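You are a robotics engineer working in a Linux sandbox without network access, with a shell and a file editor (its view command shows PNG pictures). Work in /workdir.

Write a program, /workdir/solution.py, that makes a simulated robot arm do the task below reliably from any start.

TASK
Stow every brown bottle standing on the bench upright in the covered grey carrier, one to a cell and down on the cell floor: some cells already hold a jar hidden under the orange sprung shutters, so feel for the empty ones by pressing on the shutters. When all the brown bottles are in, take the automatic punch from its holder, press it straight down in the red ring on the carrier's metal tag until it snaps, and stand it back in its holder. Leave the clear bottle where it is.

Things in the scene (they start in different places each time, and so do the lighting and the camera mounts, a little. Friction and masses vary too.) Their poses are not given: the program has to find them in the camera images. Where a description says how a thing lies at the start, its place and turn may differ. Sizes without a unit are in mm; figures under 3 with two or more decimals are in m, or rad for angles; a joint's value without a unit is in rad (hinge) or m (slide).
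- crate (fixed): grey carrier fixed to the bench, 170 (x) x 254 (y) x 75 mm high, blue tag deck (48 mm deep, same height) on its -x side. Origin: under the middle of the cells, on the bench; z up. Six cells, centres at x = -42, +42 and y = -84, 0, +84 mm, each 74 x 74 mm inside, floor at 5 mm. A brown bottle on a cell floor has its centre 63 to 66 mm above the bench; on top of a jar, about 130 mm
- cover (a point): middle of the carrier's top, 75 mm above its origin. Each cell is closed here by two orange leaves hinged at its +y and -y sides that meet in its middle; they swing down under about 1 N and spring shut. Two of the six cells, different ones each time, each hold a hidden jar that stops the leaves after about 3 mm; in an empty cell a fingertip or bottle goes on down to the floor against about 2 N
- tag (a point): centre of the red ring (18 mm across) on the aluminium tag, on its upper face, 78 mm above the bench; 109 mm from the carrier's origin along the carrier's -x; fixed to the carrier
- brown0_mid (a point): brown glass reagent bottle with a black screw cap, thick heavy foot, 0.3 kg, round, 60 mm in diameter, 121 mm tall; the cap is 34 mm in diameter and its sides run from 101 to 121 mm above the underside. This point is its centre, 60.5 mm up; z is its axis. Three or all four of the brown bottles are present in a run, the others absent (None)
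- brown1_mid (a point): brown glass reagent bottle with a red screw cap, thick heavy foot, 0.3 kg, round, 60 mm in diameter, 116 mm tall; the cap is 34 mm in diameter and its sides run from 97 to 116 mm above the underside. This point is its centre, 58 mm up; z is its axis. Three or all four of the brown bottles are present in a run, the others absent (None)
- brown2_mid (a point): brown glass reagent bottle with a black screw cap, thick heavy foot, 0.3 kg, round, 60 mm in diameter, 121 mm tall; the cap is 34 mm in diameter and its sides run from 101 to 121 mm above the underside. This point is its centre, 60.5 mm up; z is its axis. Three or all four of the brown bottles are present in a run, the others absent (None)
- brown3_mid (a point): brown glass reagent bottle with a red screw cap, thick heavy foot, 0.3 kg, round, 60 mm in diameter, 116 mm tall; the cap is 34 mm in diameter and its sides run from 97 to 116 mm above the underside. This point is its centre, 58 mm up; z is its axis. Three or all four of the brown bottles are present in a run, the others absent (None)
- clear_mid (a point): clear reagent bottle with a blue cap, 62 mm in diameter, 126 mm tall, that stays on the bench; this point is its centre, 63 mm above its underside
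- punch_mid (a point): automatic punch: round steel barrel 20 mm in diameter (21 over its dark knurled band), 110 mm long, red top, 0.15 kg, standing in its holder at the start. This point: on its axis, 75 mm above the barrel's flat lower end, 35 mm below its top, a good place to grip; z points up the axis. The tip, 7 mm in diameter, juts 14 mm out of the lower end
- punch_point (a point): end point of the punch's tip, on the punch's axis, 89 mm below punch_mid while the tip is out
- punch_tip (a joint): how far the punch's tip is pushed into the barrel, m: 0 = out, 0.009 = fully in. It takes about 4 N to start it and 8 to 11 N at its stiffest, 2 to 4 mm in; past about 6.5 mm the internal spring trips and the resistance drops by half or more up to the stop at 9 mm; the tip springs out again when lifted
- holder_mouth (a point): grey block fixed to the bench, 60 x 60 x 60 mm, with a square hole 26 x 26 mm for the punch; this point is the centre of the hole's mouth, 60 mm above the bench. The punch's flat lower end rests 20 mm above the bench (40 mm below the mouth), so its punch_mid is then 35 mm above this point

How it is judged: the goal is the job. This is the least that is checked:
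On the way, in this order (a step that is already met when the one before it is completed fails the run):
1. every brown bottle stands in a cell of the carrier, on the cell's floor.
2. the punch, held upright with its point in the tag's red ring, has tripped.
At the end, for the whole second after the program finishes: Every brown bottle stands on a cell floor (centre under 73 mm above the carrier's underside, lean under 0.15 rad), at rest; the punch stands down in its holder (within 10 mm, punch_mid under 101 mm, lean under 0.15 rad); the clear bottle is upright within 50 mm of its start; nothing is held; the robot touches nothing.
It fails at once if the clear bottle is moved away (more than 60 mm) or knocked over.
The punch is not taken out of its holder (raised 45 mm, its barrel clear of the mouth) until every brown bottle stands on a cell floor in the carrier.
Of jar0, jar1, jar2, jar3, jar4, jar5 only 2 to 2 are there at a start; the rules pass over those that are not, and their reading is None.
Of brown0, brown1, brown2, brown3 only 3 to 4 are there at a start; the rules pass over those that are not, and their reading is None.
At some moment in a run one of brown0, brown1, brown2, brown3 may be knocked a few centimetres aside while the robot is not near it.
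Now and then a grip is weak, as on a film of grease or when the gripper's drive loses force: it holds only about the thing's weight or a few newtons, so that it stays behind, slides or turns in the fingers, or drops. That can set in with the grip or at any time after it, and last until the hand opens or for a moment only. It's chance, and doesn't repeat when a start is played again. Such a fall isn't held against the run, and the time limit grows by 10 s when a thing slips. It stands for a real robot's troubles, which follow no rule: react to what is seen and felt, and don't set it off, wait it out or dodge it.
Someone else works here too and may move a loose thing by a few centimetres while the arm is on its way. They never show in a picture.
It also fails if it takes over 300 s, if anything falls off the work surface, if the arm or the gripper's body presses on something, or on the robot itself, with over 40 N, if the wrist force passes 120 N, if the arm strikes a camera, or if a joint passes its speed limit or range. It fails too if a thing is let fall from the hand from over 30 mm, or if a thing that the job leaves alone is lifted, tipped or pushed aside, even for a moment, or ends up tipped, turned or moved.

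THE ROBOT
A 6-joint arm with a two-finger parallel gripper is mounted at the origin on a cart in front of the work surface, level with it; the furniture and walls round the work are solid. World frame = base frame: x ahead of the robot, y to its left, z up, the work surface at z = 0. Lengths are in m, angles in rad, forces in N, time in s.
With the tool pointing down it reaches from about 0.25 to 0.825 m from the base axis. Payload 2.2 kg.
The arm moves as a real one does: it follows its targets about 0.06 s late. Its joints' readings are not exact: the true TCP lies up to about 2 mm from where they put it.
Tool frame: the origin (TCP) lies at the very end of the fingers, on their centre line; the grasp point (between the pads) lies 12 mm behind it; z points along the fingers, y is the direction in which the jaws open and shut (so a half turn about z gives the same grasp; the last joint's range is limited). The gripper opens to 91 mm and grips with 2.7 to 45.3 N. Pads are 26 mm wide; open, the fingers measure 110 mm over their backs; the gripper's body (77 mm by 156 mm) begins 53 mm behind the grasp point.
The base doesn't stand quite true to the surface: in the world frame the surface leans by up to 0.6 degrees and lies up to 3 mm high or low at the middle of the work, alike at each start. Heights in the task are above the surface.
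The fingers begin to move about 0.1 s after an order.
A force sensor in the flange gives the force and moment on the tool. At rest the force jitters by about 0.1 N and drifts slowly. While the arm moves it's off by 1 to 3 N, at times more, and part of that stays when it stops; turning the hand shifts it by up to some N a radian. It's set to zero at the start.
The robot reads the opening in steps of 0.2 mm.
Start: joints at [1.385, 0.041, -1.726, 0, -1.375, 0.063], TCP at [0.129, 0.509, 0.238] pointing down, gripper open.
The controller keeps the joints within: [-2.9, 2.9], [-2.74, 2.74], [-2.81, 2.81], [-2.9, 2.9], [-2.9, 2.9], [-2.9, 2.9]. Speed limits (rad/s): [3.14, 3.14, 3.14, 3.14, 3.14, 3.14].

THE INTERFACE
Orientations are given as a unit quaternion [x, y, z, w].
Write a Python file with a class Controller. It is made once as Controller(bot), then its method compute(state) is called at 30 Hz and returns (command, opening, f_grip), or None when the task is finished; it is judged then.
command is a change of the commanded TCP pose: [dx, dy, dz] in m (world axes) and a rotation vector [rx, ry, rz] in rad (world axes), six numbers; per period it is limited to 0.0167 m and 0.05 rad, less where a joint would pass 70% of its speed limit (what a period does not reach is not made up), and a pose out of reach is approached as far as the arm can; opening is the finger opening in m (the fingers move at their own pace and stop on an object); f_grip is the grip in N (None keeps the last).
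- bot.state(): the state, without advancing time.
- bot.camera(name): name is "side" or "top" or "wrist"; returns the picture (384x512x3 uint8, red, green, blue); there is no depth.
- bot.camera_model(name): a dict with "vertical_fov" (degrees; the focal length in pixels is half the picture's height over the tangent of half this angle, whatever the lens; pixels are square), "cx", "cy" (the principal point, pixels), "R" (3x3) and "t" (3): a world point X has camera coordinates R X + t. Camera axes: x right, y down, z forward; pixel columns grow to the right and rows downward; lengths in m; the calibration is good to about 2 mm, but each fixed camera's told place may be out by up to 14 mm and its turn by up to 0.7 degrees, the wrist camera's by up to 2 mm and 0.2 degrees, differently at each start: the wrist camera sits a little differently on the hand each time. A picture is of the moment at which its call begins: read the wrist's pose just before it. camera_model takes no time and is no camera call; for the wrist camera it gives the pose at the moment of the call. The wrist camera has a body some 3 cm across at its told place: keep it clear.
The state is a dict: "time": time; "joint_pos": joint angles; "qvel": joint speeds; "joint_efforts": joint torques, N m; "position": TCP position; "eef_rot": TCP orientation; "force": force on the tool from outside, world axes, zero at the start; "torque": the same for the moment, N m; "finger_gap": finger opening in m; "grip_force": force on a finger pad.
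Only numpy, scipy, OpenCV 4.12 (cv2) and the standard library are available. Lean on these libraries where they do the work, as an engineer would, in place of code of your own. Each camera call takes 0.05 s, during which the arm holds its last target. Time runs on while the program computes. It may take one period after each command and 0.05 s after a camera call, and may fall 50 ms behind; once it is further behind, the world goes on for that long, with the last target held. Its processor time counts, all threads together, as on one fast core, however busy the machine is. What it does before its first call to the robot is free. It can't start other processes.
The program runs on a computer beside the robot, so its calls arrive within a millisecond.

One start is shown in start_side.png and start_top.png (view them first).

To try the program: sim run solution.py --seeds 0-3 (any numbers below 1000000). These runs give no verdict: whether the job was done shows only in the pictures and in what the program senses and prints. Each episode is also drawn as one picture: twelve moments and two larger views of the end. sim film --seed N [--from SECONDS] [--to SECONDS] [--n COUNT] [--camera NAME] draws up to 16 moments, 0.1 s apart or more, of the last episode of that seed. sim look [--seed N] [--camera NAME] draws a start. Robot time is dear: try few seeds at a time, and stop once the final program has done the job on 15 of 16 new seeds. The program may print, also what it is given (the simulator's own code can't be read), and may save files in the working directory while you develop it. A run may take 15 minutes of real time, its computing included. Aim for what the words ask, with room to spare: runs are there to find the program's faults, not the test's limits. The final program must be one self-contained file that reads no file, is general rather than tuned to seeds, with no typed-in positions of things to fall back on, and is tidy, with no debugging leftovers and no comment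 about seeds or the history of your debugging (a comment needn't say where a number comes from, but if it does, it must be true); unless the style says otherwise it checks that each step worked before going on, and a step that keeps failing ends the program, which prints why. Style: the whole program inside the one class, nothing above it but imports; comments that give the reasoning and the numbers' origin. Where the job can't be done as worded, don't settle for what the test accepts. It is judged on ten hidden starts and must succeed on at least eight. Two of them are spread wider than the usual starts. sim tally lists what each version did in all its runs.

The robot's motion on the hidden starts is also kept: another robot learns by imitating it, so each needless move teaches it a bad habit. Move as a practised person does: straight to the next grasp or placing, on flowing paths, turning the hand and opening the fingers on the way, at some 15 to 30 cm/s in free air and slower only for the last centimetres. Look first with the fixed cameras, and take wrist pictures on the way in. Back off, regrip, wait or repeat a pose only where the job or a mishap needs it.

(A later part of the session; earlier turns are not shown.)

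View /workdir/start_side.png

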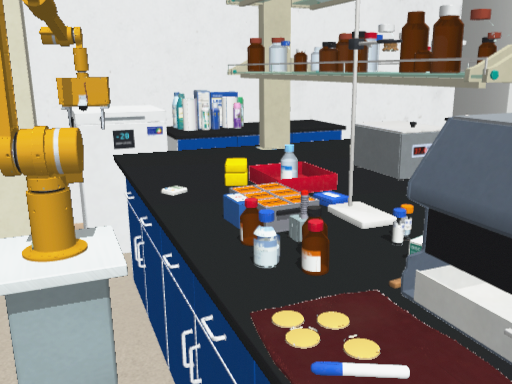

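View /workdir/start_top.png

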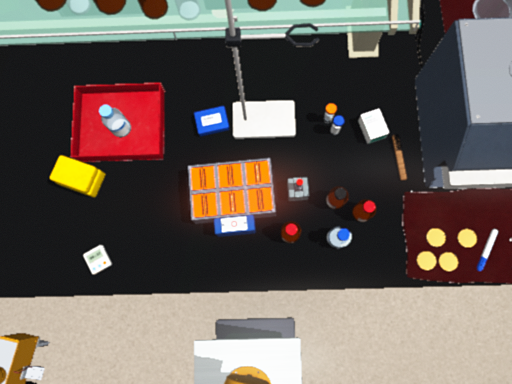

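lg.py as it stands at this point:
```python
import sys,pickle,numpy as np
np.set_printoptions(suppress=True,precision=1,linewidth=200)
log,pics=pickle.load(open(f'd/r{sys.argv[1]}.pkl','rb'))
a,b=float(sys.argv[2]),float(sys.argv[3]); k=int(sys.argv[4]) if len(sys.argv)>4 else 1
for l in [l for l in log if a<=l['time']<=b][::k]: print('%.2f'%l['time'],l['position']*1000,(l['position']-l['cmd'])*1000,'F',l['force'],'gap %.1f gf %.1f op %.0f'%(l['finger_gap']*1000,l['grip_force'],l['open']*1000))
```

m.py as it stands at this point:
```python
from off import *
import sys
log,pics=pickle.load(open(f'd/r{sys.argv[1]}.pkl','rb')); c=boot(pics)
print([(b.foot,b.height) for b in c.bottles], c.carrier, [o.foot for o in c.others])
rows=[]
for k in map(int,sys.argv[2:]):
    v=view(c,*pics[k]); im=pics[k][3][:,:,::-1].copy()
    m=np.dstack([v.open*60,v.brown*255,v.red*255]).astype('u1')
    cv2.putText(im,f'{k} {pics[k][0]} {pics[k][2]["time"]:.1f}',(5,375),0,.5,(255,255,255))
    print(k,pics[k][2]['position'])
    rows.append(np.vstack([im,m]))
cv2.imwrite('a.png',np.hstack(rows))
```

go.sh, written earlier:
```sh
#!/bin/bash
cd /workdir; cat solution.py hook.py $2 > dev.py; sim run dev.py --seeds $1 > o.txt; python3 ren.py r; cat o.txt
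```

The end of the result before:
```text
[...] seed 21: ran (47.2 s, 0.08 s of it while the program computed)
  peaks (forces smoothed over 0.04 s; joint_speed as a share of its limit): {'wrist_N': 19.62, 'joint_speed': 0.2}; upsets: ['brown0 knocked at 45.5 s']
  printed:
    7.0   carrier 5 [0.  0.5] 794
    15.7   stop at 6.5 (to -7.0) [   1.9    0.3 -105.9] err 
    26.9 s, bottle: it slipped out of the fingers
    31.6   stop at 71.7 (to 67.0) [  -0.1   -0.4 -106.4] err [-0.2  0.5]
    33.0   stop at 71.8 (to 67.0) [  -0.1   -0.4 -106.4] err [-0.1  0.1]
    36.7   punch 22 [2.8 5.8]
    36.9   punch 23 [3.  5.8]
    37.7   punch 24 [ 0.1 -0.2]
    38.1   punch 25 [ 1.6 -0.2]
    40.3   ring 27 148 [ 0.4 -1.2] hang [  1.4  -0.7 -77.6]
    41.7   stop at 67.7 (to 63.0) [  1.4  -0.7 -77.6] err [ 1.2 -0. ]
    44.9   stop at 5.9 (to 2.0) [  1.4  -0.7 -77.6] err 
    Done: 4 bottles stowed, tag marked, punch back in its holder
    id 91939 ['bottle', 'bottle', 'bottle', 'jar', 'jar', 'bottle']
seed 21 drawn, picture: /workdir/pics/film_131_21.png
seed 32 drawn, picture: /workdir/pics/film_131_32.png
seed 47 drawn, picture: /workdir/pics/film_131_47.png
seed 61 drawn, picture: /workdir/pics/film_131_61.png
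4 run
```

```bash
cd /workdir && python3 lg.py 32 5.0 7.8 2; python3 lg.py 21 26.2 27.0 1; python3 m.py 32 3 4 6 7
```

View /workdir/a.png

```text
5.02 [ 565.3 -189.3  107.5] [-0.3 -0.2  1.2] F [-0.  -0.4 -0.1] gap 54.0 gf 0.0 op 0
5.08 [ 565.3 -189.1  106. ] [-0.3  0.   0.1] F [ 0.1 -0.4  0. ] gap 52.8 gf 0.0 op 0
5.15 [ 565.5 -188.9  106. ] [-0.1  0.2  0.1] F [ 0.1 -0.5 -0. ] gap 47.1 gf 0.0 op 0
5.22 [ 565.5 -188.8  106. ] [-0.1  0.3  0.1] F [-0.  -0.7 -0. ] gap 40.2 gf 0.0 op 0
5.28 [ 565.5 -188.7  106. ] [-0.1  0.3  0.1] F [-0.9 -0.6  1.1] gap 33.0 gf 2.9 op 0
5.40 [ 565.5 -188.7  106. ] [-0.1  0.3  0. ] F [-0.7 -0.7  0.3] gap 32.0 gf 42.0 op 0
5.47 [ 565.5 -188.7  106. ] [-0.1  0.3 -0.8] F [-0.3 -0.8  0.1] gap 32.0 gf 42.0 op 0
5.53 [ 565.5 -188.7  106. ] [-0.1  0.3 -3.7] F [-0.3 -0.8 -0.3] gap 32.5 gf 16.4 op 0
5.60 [ 564.7 -188.4  107.1] [-0.9  0.7 -8.5] F [ 0.3 -1.2 -1.3] gap 32.5 gf 14.5 op 0
5.67 [ 561.9 -187.5  111.5] [ -3.7   1.6 -12.8] F [ 0.7 -0.6 -2.2] gap 32.3 gf 14.4 op 0
5.73 [ 561.7 -187.4  121.3] [ -3.9   1.6 -13.1] F [ 0.7 -0.2 -0.7] gap 29.2 gf 0.0 op 0
5.80 [ 563.2 -187.6  134.1] [-2.3  0.3 -9.8] F [ 0.3 -1.   1.1] gap 14.3 gf 0.0 op 54
5.87 [ 565.  -186.9  145.8] [-0.6 -0.2 -4.7] F [ 0.2 -0.2  0.2] gap 3.8 gf 0.0 op 54
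5.93 [ 566.  -185.9  153.4] [ 0.4  0.2 -0.9] F [-0.3 -0.9 -0.2] gap 7.4 gf 0.0 op 54
6.00 [ 566.2 -185.3  156.6] [0.6 0.7 1.7] F [ 0.7  0.3 -0.4] gap 14.1 gf 0.0 op 54
6.12 [ 566.1 -185.1  156.8] [0.6 0.8 1.8] F [ 0.5 -0.1 -0.6] gap 26.8 gf 0.0 op 54
6.18 [ 566.1 -185.2  156.8] [1.  0.6 1.8] F [ 0.3 -0.2 -0.5] gap 33.9 gf 0.0 op 54
6.25 [ 566.1 -185.1  156.8] [1.6 0.5 1.8] F [ 0.5 -0.2 -0.6] gap 41.3 gf 0.0 op 54
6.37 [ 566.1 -185.2  157. ] [2.3 0.8 2.3] F [ 0.2  0.3 -0.8] gap 52.1 gf 0.0 op 54
6.43 [ 566.2 -185.2  157.5] [3.1 2.  4.9] F [ 0.3 -0.  -0.4] gap 53.5 gf 0.0 op 54
6.50 [ 565.4 -185.3  156.3] [2.6 2.9 8.5] F [-0.1  0.3  0.6] gap 53.8 gf 0.0 op 54
6.57 [ 565.6 -186.2  152.5] [ 2.9  2.2 11.9] F [-0.1 -0.1  1.3] gap 54.0 gf 0.0 op 54
6.63 [ 565.3 -186.5  144.8] [ 2.6  1.9 12.3] F [ 0.7 -0.5  1.5] gap 54.0 gf 0.0 op 54
6.70 [ 564.4 -186.6  134.8] [ 1.7  1.8 10.5] F [-0.7  0.3  0.9] gap 54.0 gf 0.0 op 54
6.77 [ 563.6 -186.7  124.9] [0.9 1.6 8.4] F [-0.  -0.1 -0.3] gap 54.0 gf 0.0 op 54
6.83 [ 563.1 -187.   116.1] [0.3 1.4 5.8] F [-0.1  0.3  0.2] gap 54.0 gf 0.0 op 54
6.90 [ 562.6 -187.1  109.6] [-0.2  1.2  2.6] F [0.2 0.3 0.2] gap 54.0 gf 0.0 op 0
6.97 [ 562.3 -187.3  106.5] [-0.5  1.   0.5] F [-0.3 -0.3 -0.3] gap 54.0 gf 0.0 op 0
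7.03 [ 562.5 -187.5  106.1] [-0.3  0.8  0.1] F [-0.6 -0.1  0.4] gap 50.2 gf 0.0 op 0
7.10 [ 562.5 -187.6  106. ] [-0.3  0.7  0.1] F [-0.5  0.1  0.2] gap 43.7 gf 0.0 op 0
7.17 [ 562.5 -187.6  106.1] [-0.3  0.7  0.1] F [-0.4 -0.   0. ] gap 36.6 gf 0.0 op 0
7.23 [ 562.4 -187.7  106. ] [-0.3  0.7  0.1] F [-1.1 -0.1  0.2] gap 32.0 gf 42.0 op 0
7.35 [ 562.4 -187.7  106. ] [-0.4  0.6 -0.2] F [-1.1 -0.1  0.1] gap 32.0 gf 41.9 op 0
7.42 [ 562.4 -187.7  106. ] [-0.4  0.6 -1.9] F [-1.  -0.   0.2] gap 32.0 gf 41.9 op 0
7.48 [ 562.4 -187.7  106.1] [-0.4  0.6 -6.2] F [-0.3 -0.5 -3.1] gap 32.0 gf 41.9 op 0
7.55 [ 560.1 -187.   108.1] [ -2.7   1.3 -11.7] F [-0.4 -0.9 -4.8] gap 32.0 gf 41.9 op 0
7.62 [ 558.  -186.5  114.9] [ -4.8   1.9 -14.4] F [-0.7 -0.3 -5.9] gap 32.0 gf 41.9 op 0
7.68 [ 559.2 -186.8  126.6] [ -3.6   1.1 -13. ] F [ 0.4 -1.1 -3.6] gap 32.0 gf 41.9 op 0
7.75 [ 560.9 -187.2  139.9] [ -1.9  -2.  -10. ] F [ 1.4 -0.4 -2.9] gap 32.0 gf 41.9 op 0
26.20 [ 565.  -312.   107.2] [-0.2  0.2  1.3] F [-0.1  0.3  0. ] gap 54.0 gf 0.0 op 0
26.23 [ 564.9 -311.8  106.1] [-0.2  0.4  0.4] F [ 0.4 -0.1 -0.1] gap 54.0 gf 0.0 op 0
26.27 [ 565.  -311.7  105.7] [-0.2  0.4  0.1] F [ 0.3 -0.  -0.1] gap 52.8 gf 0.0 op 0
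26.30 [ 565.1 -311.7  105.7] [-0.   0.4  0.1] F [ 0.3 -0.2  0.4] gap 50.2 gf 0.0 op 0
26.33 [ 565.1 -311.7  105.7] [0.  0.5 0.1] F [-0.1 -0.2  0.1] gap 47.1 gf 0.0 op 0
26.37 [ 565.2 -311.6  105.7] [0.1 0.5 0.1] F [ 0.1 -0.2  0.5] gap 43.7 gf 0.0 op 0
26.40 [ 565.2 -311.6  105.7] [0.1 0.6 0.1] F [ 0.2 -0.3  0.3] gap 40.2 gf 0.0 op 0
26.43 [ 565.2 -311.6  105.7] [0.1 0.6 0.1] F [ 0.2 -0.2  0.5] gap 36.6 gf 0.0 op 0
26.47 [ 565.2 -311.6  105.7] [0.1 0.6 0.1] F [-1.1 -0.3  1. ] gap 33.0 gf 1.6 op 0
26.50 [ 565.2 -311.5  105.7] [0.1 0.6 0.1] F [ 0.5 -0.  -0.8] gap 32.0 gf 41.9 op 0
26.58 [ 565.2 -311.5  105.7] [0.1 0.6 0. ] F [ 0.3 -0.1 -0.3] gap 32.0 gf 41.9 op 0
26.62 [ 565.2 -311.5  105.7] [ 0.1  0.6 -0.2] F [ 0.5  0.1 -0.7] gap 32.0 gf 41.9 op 0
26.65 [ 565.2 -311.5  105.7] [ 0.1  0.6 -0.8] F [ 0.5  0.1 -0.4] gap 32.0 gf 41.9 op 0
26.68 [ 565.3 -311.6  105.8] [ 0.1  0.5 -1.8] F [ 0.1 -0.8  1.2] gap 32.0 gf 17.7 op 0
26.72 [ 565.2 -311.6  105.7] [ 0.1  0.6 -3.7] F [-0.3  0.   0.8] gap 32.3 gf 10.4 op 0
26.75 [ 565.2 -311.5  105.8] [ 0.   0.6 -6.1] F [ 0.4 -0.7 -1.3] gap 32.3 gf 9.2 op 0
26.78 [ 564.5 -311.2  106.6] [-0.6  0.9 -8.7] F [ 0.8 -0.2 -0.8] gap 32.3 gf 8.9 op 0
26.82 [ 563.2 -310.6  108.2] [ -1.9   1.2 -11.2] F [ 0.9 -0.1 -1.3] gap 32.3 gf 8.8 op 0
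26.85 [ 562.  -309.8  110.9] [ -3.1   1.  -13.1] F [ 0.6  1.1 -1.4] gap 32.3 gf 8.8 op 0
26.88 [ 561.5 -309.   115.1] [ -3.6   0.1 -13.9] F [-0.4  0.4 -1.9] gap 32.0 gf 8.8 op 0
26.92 [ 561.6 -307.9  120.4] [ -3.5  -1.7 -13.7] F [0.  0.4 0.1] gap 30.6 gf 2.3 op 0
26.95 [ 562.1 -306.1  126.7] [ -2.9  -4.  -12.6] F [-0.7 -0.4  0.2] gap 23.2 gf 0.0 op 54
26.98 [ 562.8 -303.2  133.2] [ -2.1  -5.6 -10.5] F [-0.9  0.4  0.3] gap 15.8 gf 0.0 op 54
[(array([ 0.3795, -0.4159, -0.    ]), 0.116), (array([ 0.6928, -0.1907, -0.    ]), 0.121), (array([ 0.5667, -0.1941, -0.    ]), 0.121), (array([ 0.564 , -0.3133, -0.    ]), 0.116)] [ 0.5977  0.2742 -0.     -0.0847] [array([ 0.3479, -0.6711, -0.    ]), array([ 0.4474, -0.1948, -0.    ]), array([ 0.7856, -0.3006, -0.    ])]
3 [ 0.5652 -0.1743  0.1733]
4 [ 0.5655 -0.1887  0.106 ]
6 [ 0.5661 -0.1851  0.1568]
7 [ 0.5624 -0.1877  0.106 ]
```

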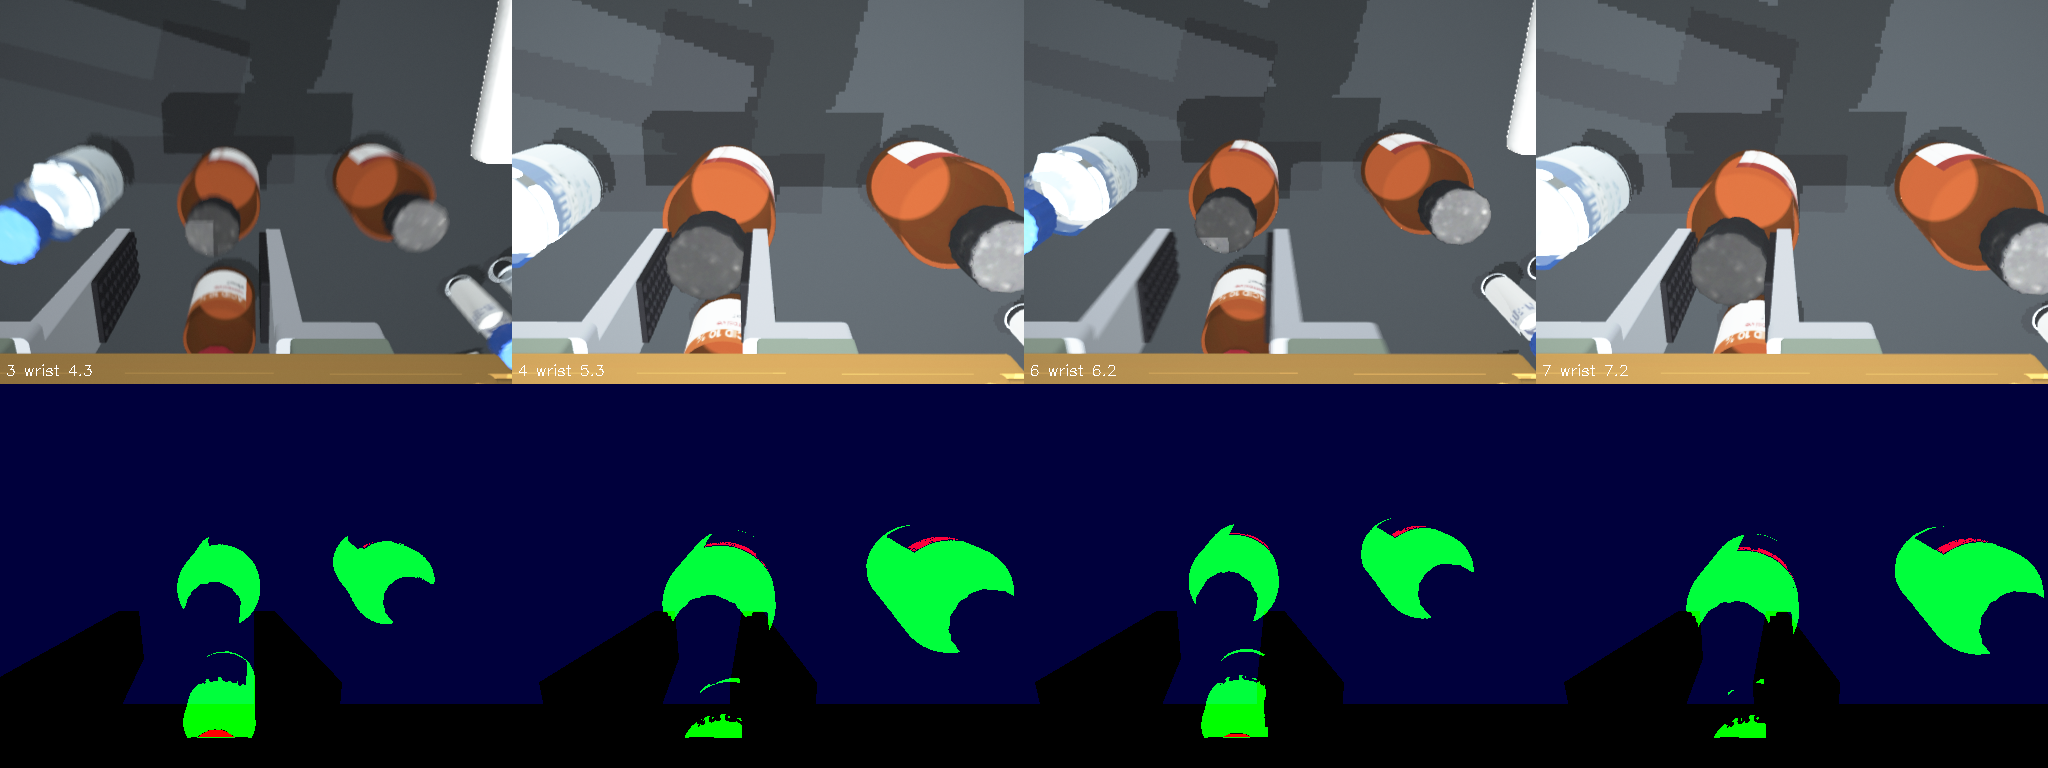

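```bash
cd /workdir && cat drop3.py; ./go.sh 33,36 drop2.py | grep -v "  track\|stop at [3-4]\.\|  punch "; ./go.sh 40,49 drop3.py | grep -v "  track\|stop at [3-4]\."
```

```text
_C2=Controller
class Controller(_C2):
    _done=False; _n=0
    def _tamper(s,out):
        if s.held is s.punch and s.held and not s._done:
            d=np.linalg.norm(s.pose[:2]-s.holder); D=np.linalg.norm(s._on_carrier(s.TAG)-s.holder)
            if d>D*(0.15+(s._id%7)*.08): s._done=True; s._n=5; s._p('DROP punch',d,D)
        if s._n>0:
            s._n-=1; return out[0],.032,out[2]
        return out
seed 33: ran (67.08 s, 2.23 s of it while the program computed)
  peaks (forces smoothed over 0.04 s; joint_speed as a share of its limit): {'wrist_N': 17.43, 'joint_speed': 0.29}; upsets: ['brown0 was moved 18 mm at 3.0 s', 'brown0 knocked at 62.9 s']
  printed:
    5.1 DROP bottle -0.13156048011535873
    5.5 s, bottle: it slipped out of the fingers
    8.8   pose 7 (array([ 0.5991,  0.1207, -0.0003]), array([0.0165, 0.0314, 0.9994]))
    13.4   carrier 11 [-1.4  2.2] 760
    14.8   stop at 11.5 (to -7.0) [   0.7   -0.6 -105.7] err 
    20.7 DROP bottle 0.04038909584866496
    21.1 s, bottle: it slipped out of the fingers
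    24.6   pose 18 (array([0.5222, 0.1785, 0.0705]), array([-0.0068, -0.0137,  0.9999]))
    24.6   reach [0.5218 0.1776 0.1715 0.     0.    ] 0.033
    36.1 DROP bottle -0.09212115358251388
    36.6 s, bottle: it slipped out of the fingers
    40.2   pose 25 (array([0.5189, 0.1064, 0.0498]), array([-0.0903, -0.4469,  0.89  ]))
    40.2   reach [ 0.5085  0.0552  0.1456 -0.1993  0.2367] 0.033
    47.9   stop at -0.9 (to -12.0) [   0.     2.8 -109. ] err 
    53.2   stop at 72.6 (to 67.0) [   0.    -0.7 -105.6] err [-0.5  0.4]
    60.4   ring 35 162 [ 0.8 -0.7] hang [  1.6   0.6 -77.8]
    61.7   stop at 67.9 (to 63.0) [  1.6   0.6 -77.8] err [ 0.9 -0.2]
    64.8   stop at 5.9 (to 2.0) [  1.6   0.6 -77.8] err 
    Done: 3 bottles stowed, tag marked, punch back in its holder
    id 92841 ['bottle', 'bottle', 'jar', 'bottle', 'unknown', 'unknown']
seed 36: ran (75.47 s, 3.73 s of it while the program computed)
  peaks (forces smoothed over 0.04 s; joint_speed as a share of its limit): {'wrist_N': 20.76, 'joint_speed': 0.38}; upsets: ['brown2 knocked at 61.2 s']
  printed:
    6.2 DROP bottle -0.001575309586060225
    6.6 s, bottle: it slipped out of the fingers
    10.1   pose 7 (array([0.5543, 0.0678, 0.0542]), array([0.0043, 0.6211, 0.7837]))
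    10.1   reach [ 0.5548  0.1394  0.1382 -0.0069 -0.3351] 0.033
    14.3 s, bottle: it slipped out of the fingers
    18.5   pose 10 (array([0.5529, 0.0657, 0.0545]), array([0.0448, 0.6492, 0.7593]))
    18.5   reach [ 0.558   0.1406  0.1357 -0.069  -0.3543] 0.033
    26.5   stop at 1.2 (to -12.0) [   0.    -4.2 -110.5] err 
    31.3   carrier 14 [0.1 0.2] 846
    36.9 DROP bottle -0.21665333313327723
    37.3 s, bottle: it slipped out of the fingers
    40.7   pose 21 (array([ 0.6714, -0.0947, -0.0013]), array([-0.0082,  0.0311,  0.9995]))
    53.0 DROP bottle -0.02579512487977556
    53.4 s, bottle: it slipped out of the fingers
    56.9   pose 31 (array([0.6149, 0.047 , 0.072 ]), array([ 0.0241, -0.0168,  0.9996]))
    56.9   reach [0.6163 0.046  0.1729 0.     0.    ] 0.033
    61.2   stop at 72.6 (to 67.0) [   0.1   -0.5 -101.2] err [-0.3 -0.1]
    68.7   ring 38 175 [ 0.4 -0.9] hang [  1.8  -1.4 -77.7]
    70.1   stop at 67.5 (to 63.0) [  1.8  -1.4 -77.7] err [-0.1 -0. ]
    73.2   stop at 5.8 (to 2.0) [  1.8  -1.4 -77.7] err 
    Done: 3 bottles stowed, tag marked, punch back in its holder
    id 35361 ['bottle', 'bottle', 'jar', 'bottle', 'unknown', 'unknown']
seed 33 drawn, picture: /workdir/pics/film_133_33.png
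seed 36 drawn, picture: /workdir/pics/film_133_36.png
2 run
seed 40: ran (71.92 s, 0.12 s of it while the program computed)
  peaks (forces smoothed over 0.04 s; joint_speed as a share of its limit): {'wrist_N': 32.73, 'joint_speed': 0.25}; upsets: ['brown2 knocked at 20.8 s']
  printed:
    6.7   carrier 5 [-1.1  2.3] 842
    14.2   stop at 72.5 (to 67.0) [  -0.4    0.7 -101.1] err [-0.3  0.1]
    25.9   punch 15 [-2.9 -3.4]
    26.1   punch 16 [-2.6 -2.4]
    26.9   punch 17 [1.4 1.7]
    27.4   punch 18 [0.3 1.3]
    28.5 DROP punch 0.1006846279069329 0.3194375099419164
    29.0 s, punch: it slipped out of the fingers
    32.6   ppose 22 (array([ 0.421 , -0.0167,  0.0095]), array([0.3248, 0.9458, 0.    ]))
    32.6   reach [ 0.4458  0.0554  0.0088 -0.3308  0.55  ] 0.02
    40.7   stop at -0.1 (to -12.0) [-24.  -72.8  -9.3] err 
    46.2   ppose 25 (array([0.3564, 0.1   , 0.0095]), array([0.3248, 0.9458, 0.    ]))
    46.2   reach [ 0.3825  0.1761  0.0112 -0.3308 -0.7854] 0.02
    56.3   slide -3
    61.2   punch 28 [ 0.5 -0.4]
    61.5   punch 29 [ 0.2 -1.7]
    62.6   punch 30 [-0.2 -0.2]
    64.9   ring 32 194 [ 0.8 -0.2] hang [  0.3  -0.6 -76.8]
    66.3   stop at 67.5 (to 63.0) [  0.3  -0.6 -76.8] err [0.1 0.1]
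    69.6   stop at 5.9 (to 2.0) [  0.3  -0.6 -76.8] err 
    Done: 3 bottles stowed, tag marked, punch back in its holder
    id 65207 ['bottle', 'jar', 'bottle', 'bottle', 'unknown', 'unknown']
seed 49: ran (61.14 s, 0.19 s of it while the program computed)
  peaks (forces smoothed over 0.04 s; joint_speed as a share of its limit): {'wrist_N': 19.21, 'joint_speed': 0.33}; upsets: ['brown0 was moved 26 mm at 11.2 s']
  printed:
    6.8   carrier 5 [-1.7  2.1] 869
    15.0   stop at 72.1 (to 67.0) [   1.4    1.3 -101.2] err [ 1.  -0.1]
    26.4   punch 15 [ 1.6 -0.4]
    26.6   punch 16 [2.3 0.7]
    27.4   punch 17 [0.2 1.9]
    27.8   punch 18 [2.6 1.6]
    28.9 DROP punch 0.08312450809728567 0.26551439604811466
    29.4 s, punch: it slipped out of the fingers
    33.1   ppose 22 (array([ 0.456 , -0.0157,  0.01  ]), array([-0.99  ,  0.1411,  0.    ]))
    33.1   reach [ 0.3488 -0.0004  0.0066 -1.7124  0.3142] 0.02
    45.4   stop at 8.8 (to 2.0) [   2.5   -2.5 -108.3] err 
    51.0   punch 25 [1.8 1.6]
    51.3   punch 26 [2.  1.2]
    52.4   punch 27 [ 1.7 -0.7]
    54.4   ring 29 113 [ 0.7 -0.6] hang [  2.4  -1.3 -76.7]
    55.8   stop at 67.7 (to 63.0) [  2.4  -1.3 -76.7] err [ 0.7 -0.4]
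    58.8   stop at 5.9 (to 2.0) [  2.4  -1.3 -76.7] err 
    Done: 3 bottles stowed, tag marked, punch back in its holder
    id 43885 ['bottle', 'jar', 'bottle', 'bottle', 'unknown', 'unknown']
seed 40 drawn, picture: /workdir/pics/film_135_40.png
seed 49 drawn, picture: /workdir/pics/film_135_49.png
2 run
```

```bash
cd /workdir && grep -n "#\|\"\"\"" solution.py | grep -iv "^.*-----" | cut -c1-150 | grep -in "seed\|debug\|todo\|earlier\|used to\|now " ; awk 'length>120' solution.py; sim run solution.py --seeds 1000-1007
```

```text
37:170:                # Motion blur can put the carrier 4 mm off as seen in passing; now the hand is slow.
seed 1000: ran (39.04 s, 0.24 s of it while the program computed)
  peaks (forces smoothed over 0.04 s; joint_speed as a share of its limit): {'wrist_N': 16.04, 'joint_speed': 0.23}; upsets: ['brown0 was moved 30 mm at 3.2 s']
  printed:
    Done: 3 bottles stowed, tag marked, punch back in its holder
seed 1001: ran (46.11 s, 0.24 s of it while the program computed)
  peaks (forces smoothed over 0.04 s; joint_speed as a share of its limit): {'wrist_N': 17.92, 'joint_speed': 0.21}; upsets: ['brown0 was moved 31 mm at 20.0 s']
  printed:
    Done: 4 bottles stowed, tag marked, punch back in its holder
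seed 1002: ran (39.2 s, 0.1 s of it while the program computed)
  peaks (forces smoothed over 0.04 s; joint_speed as a share of its limit): {'wrist_N': 16.46, 'joint_speed': 0.2}
  printed:
    Done: 3 bottles stowed, tag marked, punch back in its holder
seed 1003: ran (35.47 s, 0.23 s of it while the program computed)
  peaks (forces smoothed over 0.04 s; joint_speed as a share of its limit): {'wrist_N': 19.12, 'joint_speed': 0.23}; upsets: ['brown0 was moved 34 mm at 3.7 s', 'brown1 knocked at 11.2 s']
  printed:
    Done: 3 bottles stowed, tag marked, punch back in its holder
seed 1004: ran (47.83 s, 0.17 s of it while the program computed)
  peaks (forces smoothed over 0.04 s; joint_speed as a share of its limit): {'wrist_N': 17.95, 'joint_speed': 0.2}; upsets: ['brown0 was moved 32 mm at 4.0 s', 'brown3 knocked at 10.4 s']
  printed:
    Done: 4 bottles stowed, tag marked, punch back in its holder
seed 1005: ran (49.28 s, 0.11 s of it while the program computed)
  peaks (forces smoothed over 0.04 s; joint_speed as a share of its limit): {'wrist_N': 18.64, 'joint_speed': 0.22}
  printed:
    32.2 s, bottle: it slipped out of the fingers
    Done: 4 bottles stowed, tag marked, punch back in its holder
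seed 1006: ran (37.06 s, 0.12 s of it while the program computed)
  peaks (forces smoothed over 0.04 s; joint_speed as a share of its limit): {'wrist_N': 16.29, 'joint_speed': 0.2}; upsets: ['brown0 was moved 27 mm at 12.0 s']
  printed:
    Done: 3 bottles stowed, tag marked, punch back in its holder
seed 1007: ran (38.7 s, 0.1 s of it while the program computed)
  peaks (forces smoothed over 0.04 s; joint_speed as a share of its limit): {'wrist_N': 19.79, 'joint_speed': 0.22}; upsets: ['brown1 was moved 19 mm at 2.7 s', 'brown1 knocked at 25.7 s']
  printed:
    Done: 3 bottles stowed, tag marked, punch back in its holder
seed 1000 drawn, picture: /workdir/pics/film_143_1000.png
seed 1001 drawn, picture: /workdir/pics/film_143_1001.png
seed 1002 drawn, picture: /workdir/pics/film_143_1002.png
seed 1003 drawn, picture: /workdir/pics/film_143_1003.png
seed 1004 drawn, picture: /workdir/pics/film_143_1004.png
seed 1005 drawn, picture: /workdir/pics/film_143_1005.png
seed 1006 drawn, picture: /workdir/pics/film_143_1006.png
seed 1007 drawn, picture: /workdir/pics/film_143_1007.png
8 run
```

```bash
cd /workdir && sim run solution.py --seeds 1008-1015
```

View /workdir/pics/film_143_1004.png

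```text
seed 1008: ran (47.73 s, 0.1 s of it while the program computed)
  peaks (forces smoothed over 0.04 s; joint_speed as a share of its limit): {'wrist_N': 18.46, 'joint_speed': 0.22}; upsets: ['brown0 was moved 19 mm at 12.6 s', 'brown2 knocked at 19.3 s']
  printed:
    Done: 4 bottles stowed, tag marked, punch back in its holder
seed 1009: ran (43.4 s, 0.17 s of it while the program computed)
  peaks (forces smoothed over 0.04 s; joint_speed as a share of its limit): {'wrist_N': 17.46, 'joint_speed': 0.22}; upsets: ['brown0 was moved 32 mm at 3.3 s', 'brown0 knocked at 12.6 s']
  printed:
    Done: 4 bottles stowed, tag marked, punch back in its holder
seed 1010: ran (40.89 s, 0.09 s of it while the program computed)
  peaks (forces smoothed over 0.04 s; joint_speed as a share of its limit): {'wrist_N': 18.38, 'joint_speed': 0.22}; upsets: ['brown2 knocked at 36.4 s']
  printed:
    Done: 3 bottles stowed, tag marked, punch back in its holder
seed 1011: ran (48.75 s, 0.22 s of it while the program computed)
  peaks (forces smoothed over 0.04 s; joint_speed as a share of its limit): {'wrist_N': 16.36, 'joint_speed': 0.22}; upsets: ['brown0 was moved 32 mm at 3.7 s', 'brown0 knocked at 10.4 s']
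  printed:
    Done: 4 bottles stowed, tag marked, punch back in its holder
seed 1012: ran (44.67 s)
  peaks (forces smoothed over 0.04 s; joint_speed as a share of its limit): {'wrist_N': 17.79, 'joint_speed': 0.21}; upsets: ['brown1 knocked at 26.2 s']
  printed:
    Done: 4 bottles stowed, tag marked, punch back in its holder
seed 1013: ran (39.84 s, 0.07 s of it while the program computed)
  peaks (forces smoothed over 0.04 s; joint_speed as a share of its limit): {'wrist_N': 16.97, 'joint_speed': 0.23}; upsets: ['brown1 was moved 30 mm at 3.9 s', 'brown1 knocked at 37.1 s']
  printed:
    13.6 s, bottle: it slipped out of the fingers
    Done: 3 bottles stowed, tag marked, punch back in its holder
seed 1014: ran (38.3 s, 0.07 s of it while the program computed)
  peaks (forces smoothed over 0.04 s; joint_speed as a share of its limit): {'wrist_N': 16.22, 'joint_speed': 0.23}
  printed:
    Done: 3 bottles stowed, tag marked, punch back in its holder
seed 1015: ran (36.22 s, 0.08 s of it while the program computed)
  peaks (forces smoothed over 0.04 s; joint_speed as a share of its limit): {'wrist_N': 16.4, 'joint_speed': 0.21}; upsets: ['brown1 was moved 29 mm at 4.1 s']
  printed:
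    Done: 3 bottles stowed, tag marked, punch back in its holder
seed 1008 drawn, picture: /workdir/pics/film_151_1008.png
seed 1009 drawn, picture: /workdir/pics/film_151_1009.png
seed 1010 drawn, picture: /workdir/pics/film_151_1010.png
seed 1011 drawn, picture: /workdir/pics/film_151_1011.png
seed 1012 drawn, picture: /workdir/pics/film_151_1012.png
seed 1013 drawn, picture: /workdir/pics/film_151_1013.png
seed 1014 drawn, picture: /workdir/pics/film_151_1014.png
seed 1015 drawn, picture: /workdir/pics/film_151_1015.png
8 run
```

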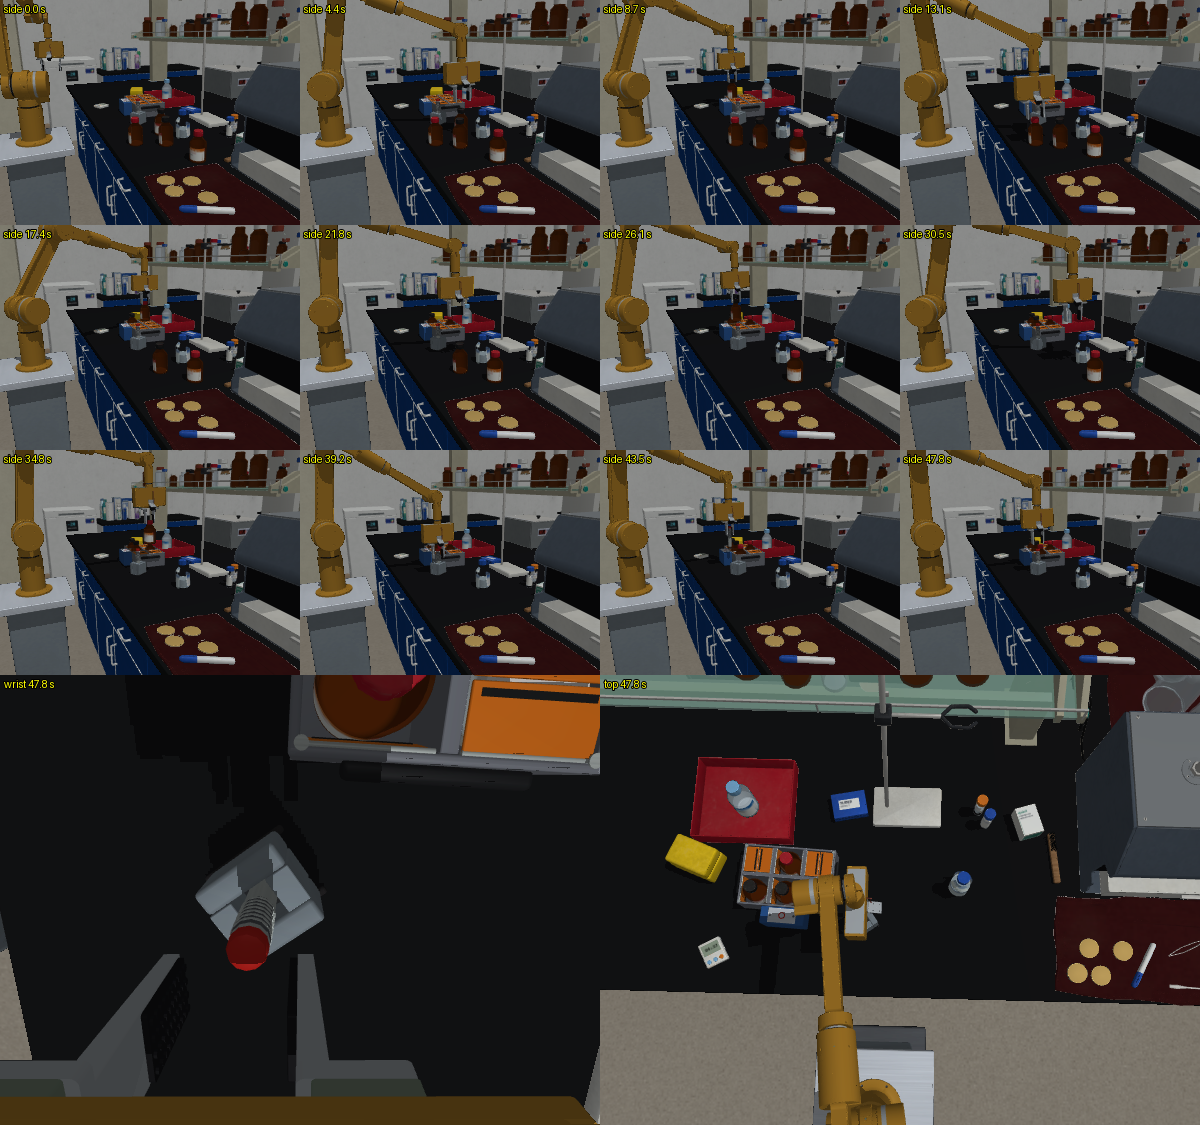

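```bash
cd /workdir && python3 - <<'E'
import cv2,glob,numpy as np
T=[];S=[]
for s in range(1000,1016):
    im=cv2.imread(glob.glob(f'pics/film_*_{s}.png')[0]); g=lambda a:np.uint8(255*(a/255)**.65)
    t=g(im[790:1020,690:1110]).copy(); cv2.putText(t,str(s),(5,222),0,.6,(255,255,255),2)
    T.append(cv2.resize(t,None,fx=1.2,fy=1.2))
    a=np.hstack([im[70:180,90:240],im[450+70:450+180,990:1140]]); a=cv2.resize(g(a),None,fx=1.68,fy=1.68)
    w=cv2.resize(g(im[760:1010,130:400]),(200,a.shape[0]))
    S.append(np.hstack([a,w])); cv2.putText(S[-1],str(s),(5,175),0,.6,(255,255,255),2)
cv2.imwrite('a1.png',np.vstack([np.hstack(T[i:i+4]) for i in range(0,16,4)]))
S+= [S[0]*0]*2
cv2.imwrite('a2.png',np.vstack([np.hstack(S[i:i+3]) for i in range(0,18,3)]))
E
sim tally | tail -40
```

View /workdir/a1.png

View /workdir/a2.png

```text
versions 1-12: 99 runs
version 13, dev.py: 4 runs, on seeds 0-3; peak wrist force 56 N, highest fall 74 mm, largest shift of a thing to be left alone 0 mm
version 14, dev.py: 2 runs, on seeds 1-2; peak wrist force 5 N, highest fall 85 mm, largest shift of a thing to be left alone 0 mm
version 15, dev.py: 1 runs, on seeds 3; peak wrist force 16 N, highest fall 116 mm, largest shift of a thing to be left alone 11 mm
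version 16, dev.py: 3 runs, on seeds 0-2; peak wrist force 27 N, highest fall 85 mm, largest shift of a thing to be left alone 0 mm
version 17, dev.py: 6 runs, on seeds 20-25; peak wrist force 24 N, highest fall 0 mm, largest shift of a thing to be left alone 0 mm
version 18, dev.py: 4 runs, on seeds 56,58,61,69; peak wrist force 22 N, highest fall 1 mm, largest shift of a thing to be left alone 0 mm
version 19, dev.py: 4 runs, on seeds 24,64,69,71; peak wrist force 19 N, highest fall 0 mm, largest shift of a thing to be left alone 0 mm
version 20, dev.py: 4 runs, on seeds 31-32,38,47; peak wrist force 20 N, highest fall 0 mm, largest shift of a thing to be left alone 0 mm
version 21, dev.py: 4 runs, on seeds 21,32,47,61; peak wrist force 20 N, highest fall 0 mm, largest shift of a thing to be left alone 0 mm
version 22, dev.py: 2 runs, on seeds 33,36; peak wrist force 21 N, highest fall 63 mm, largest shift of a thing to be left alone 0 mm
version 23, dev.py: 2 runs, on seeds 40,49; peak wrist force 33 N, highest fall 84 mm, largest shift of a thing to be left alone 0 mm
version 24, solution.py as it stands: 16 runs, on seeds 1000-1015; peak wrist force 20 N, highest fall 0 mm, largest shift of a thing to be left alone 0 mm
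```

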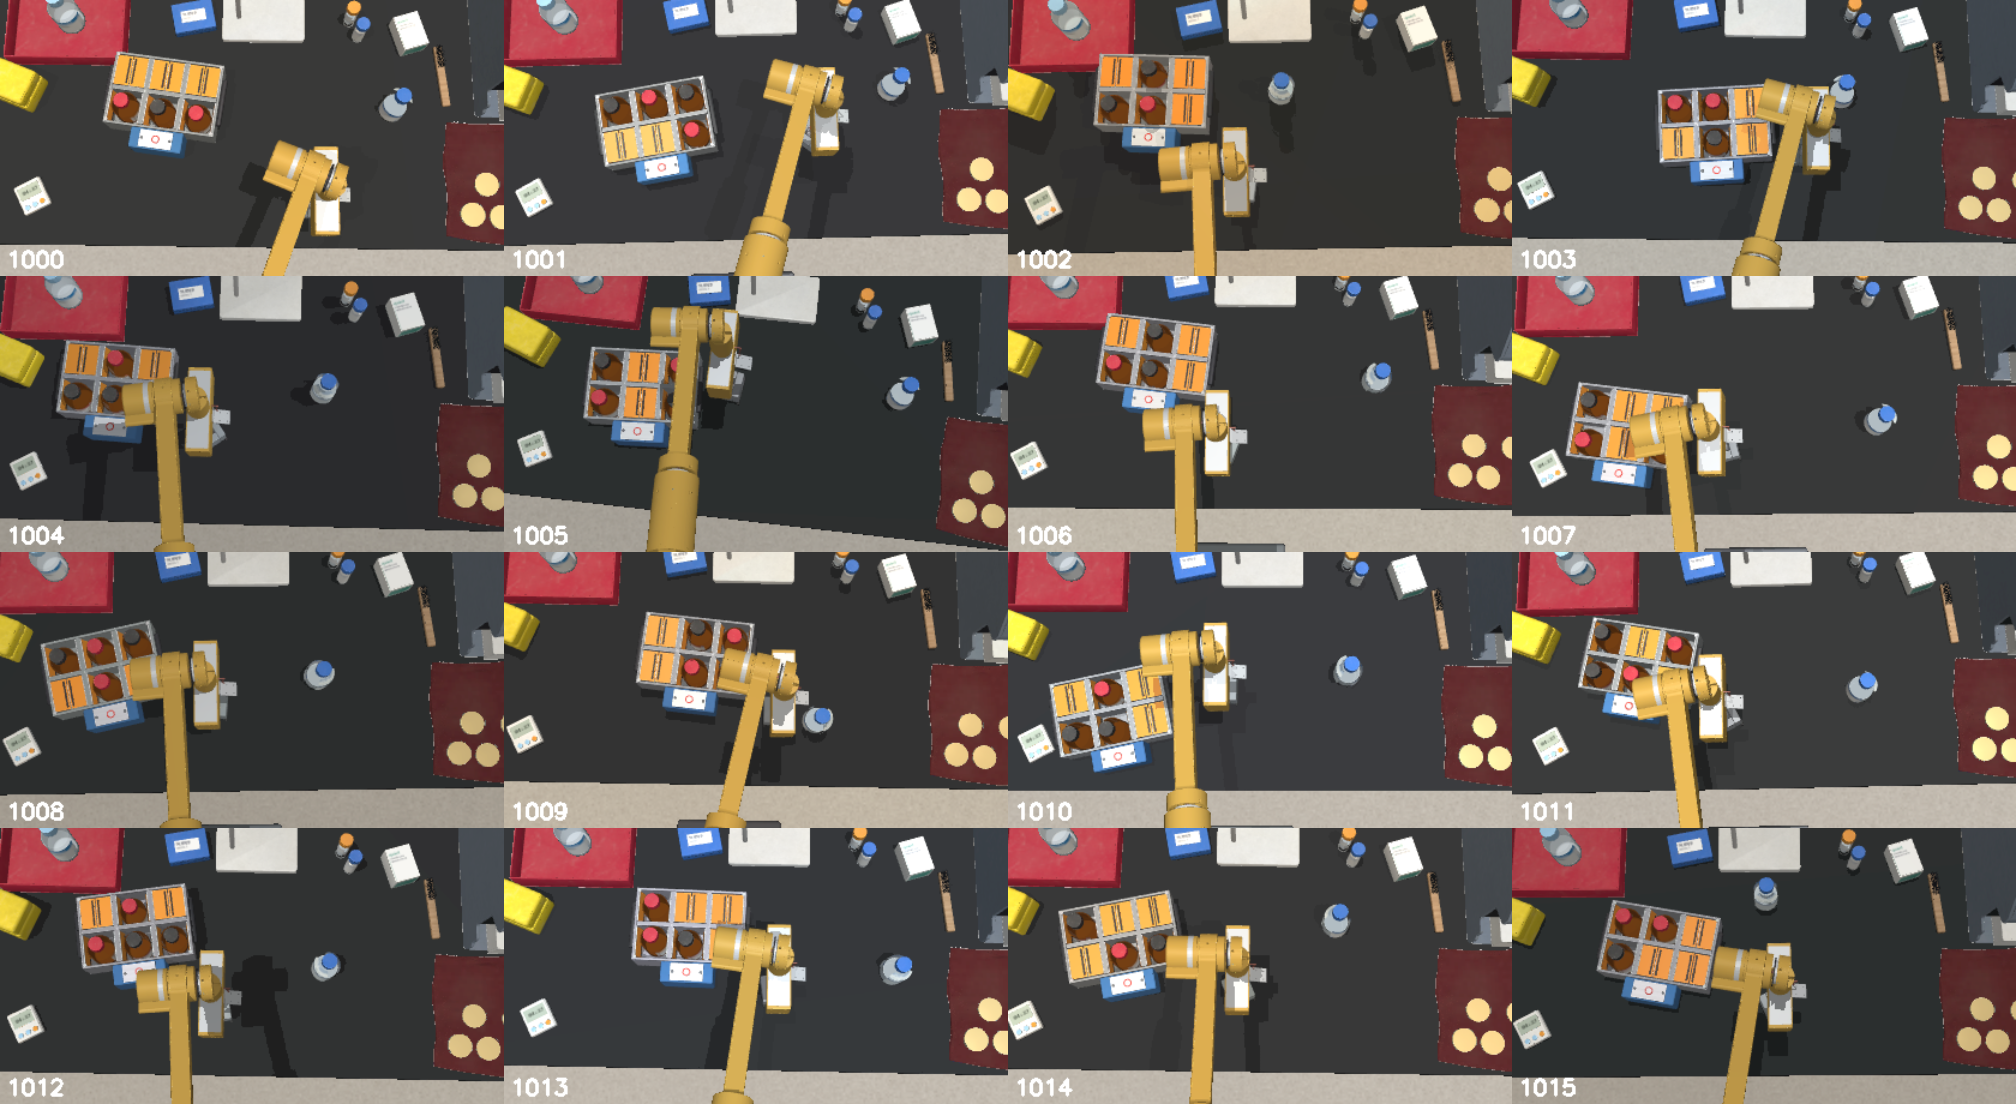

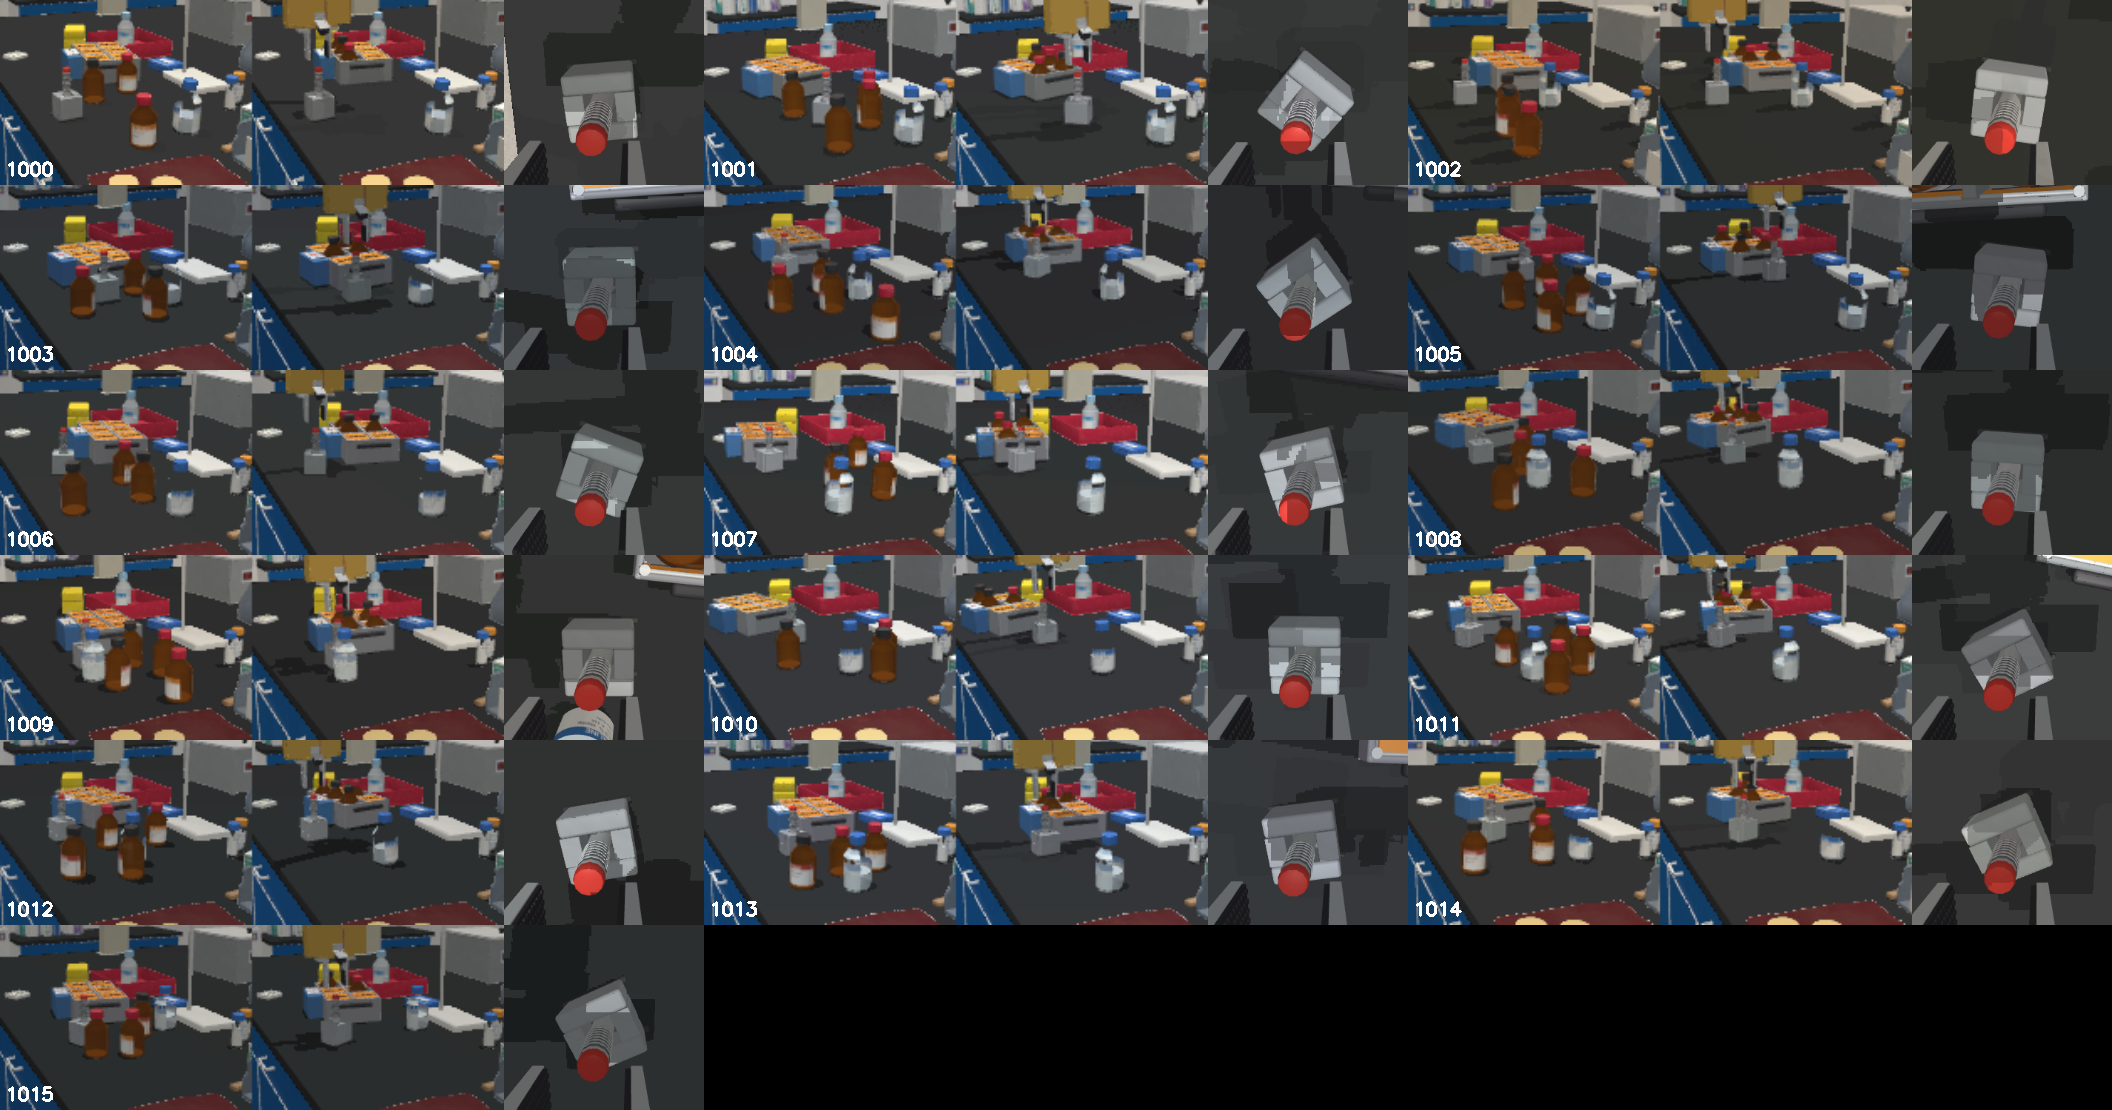

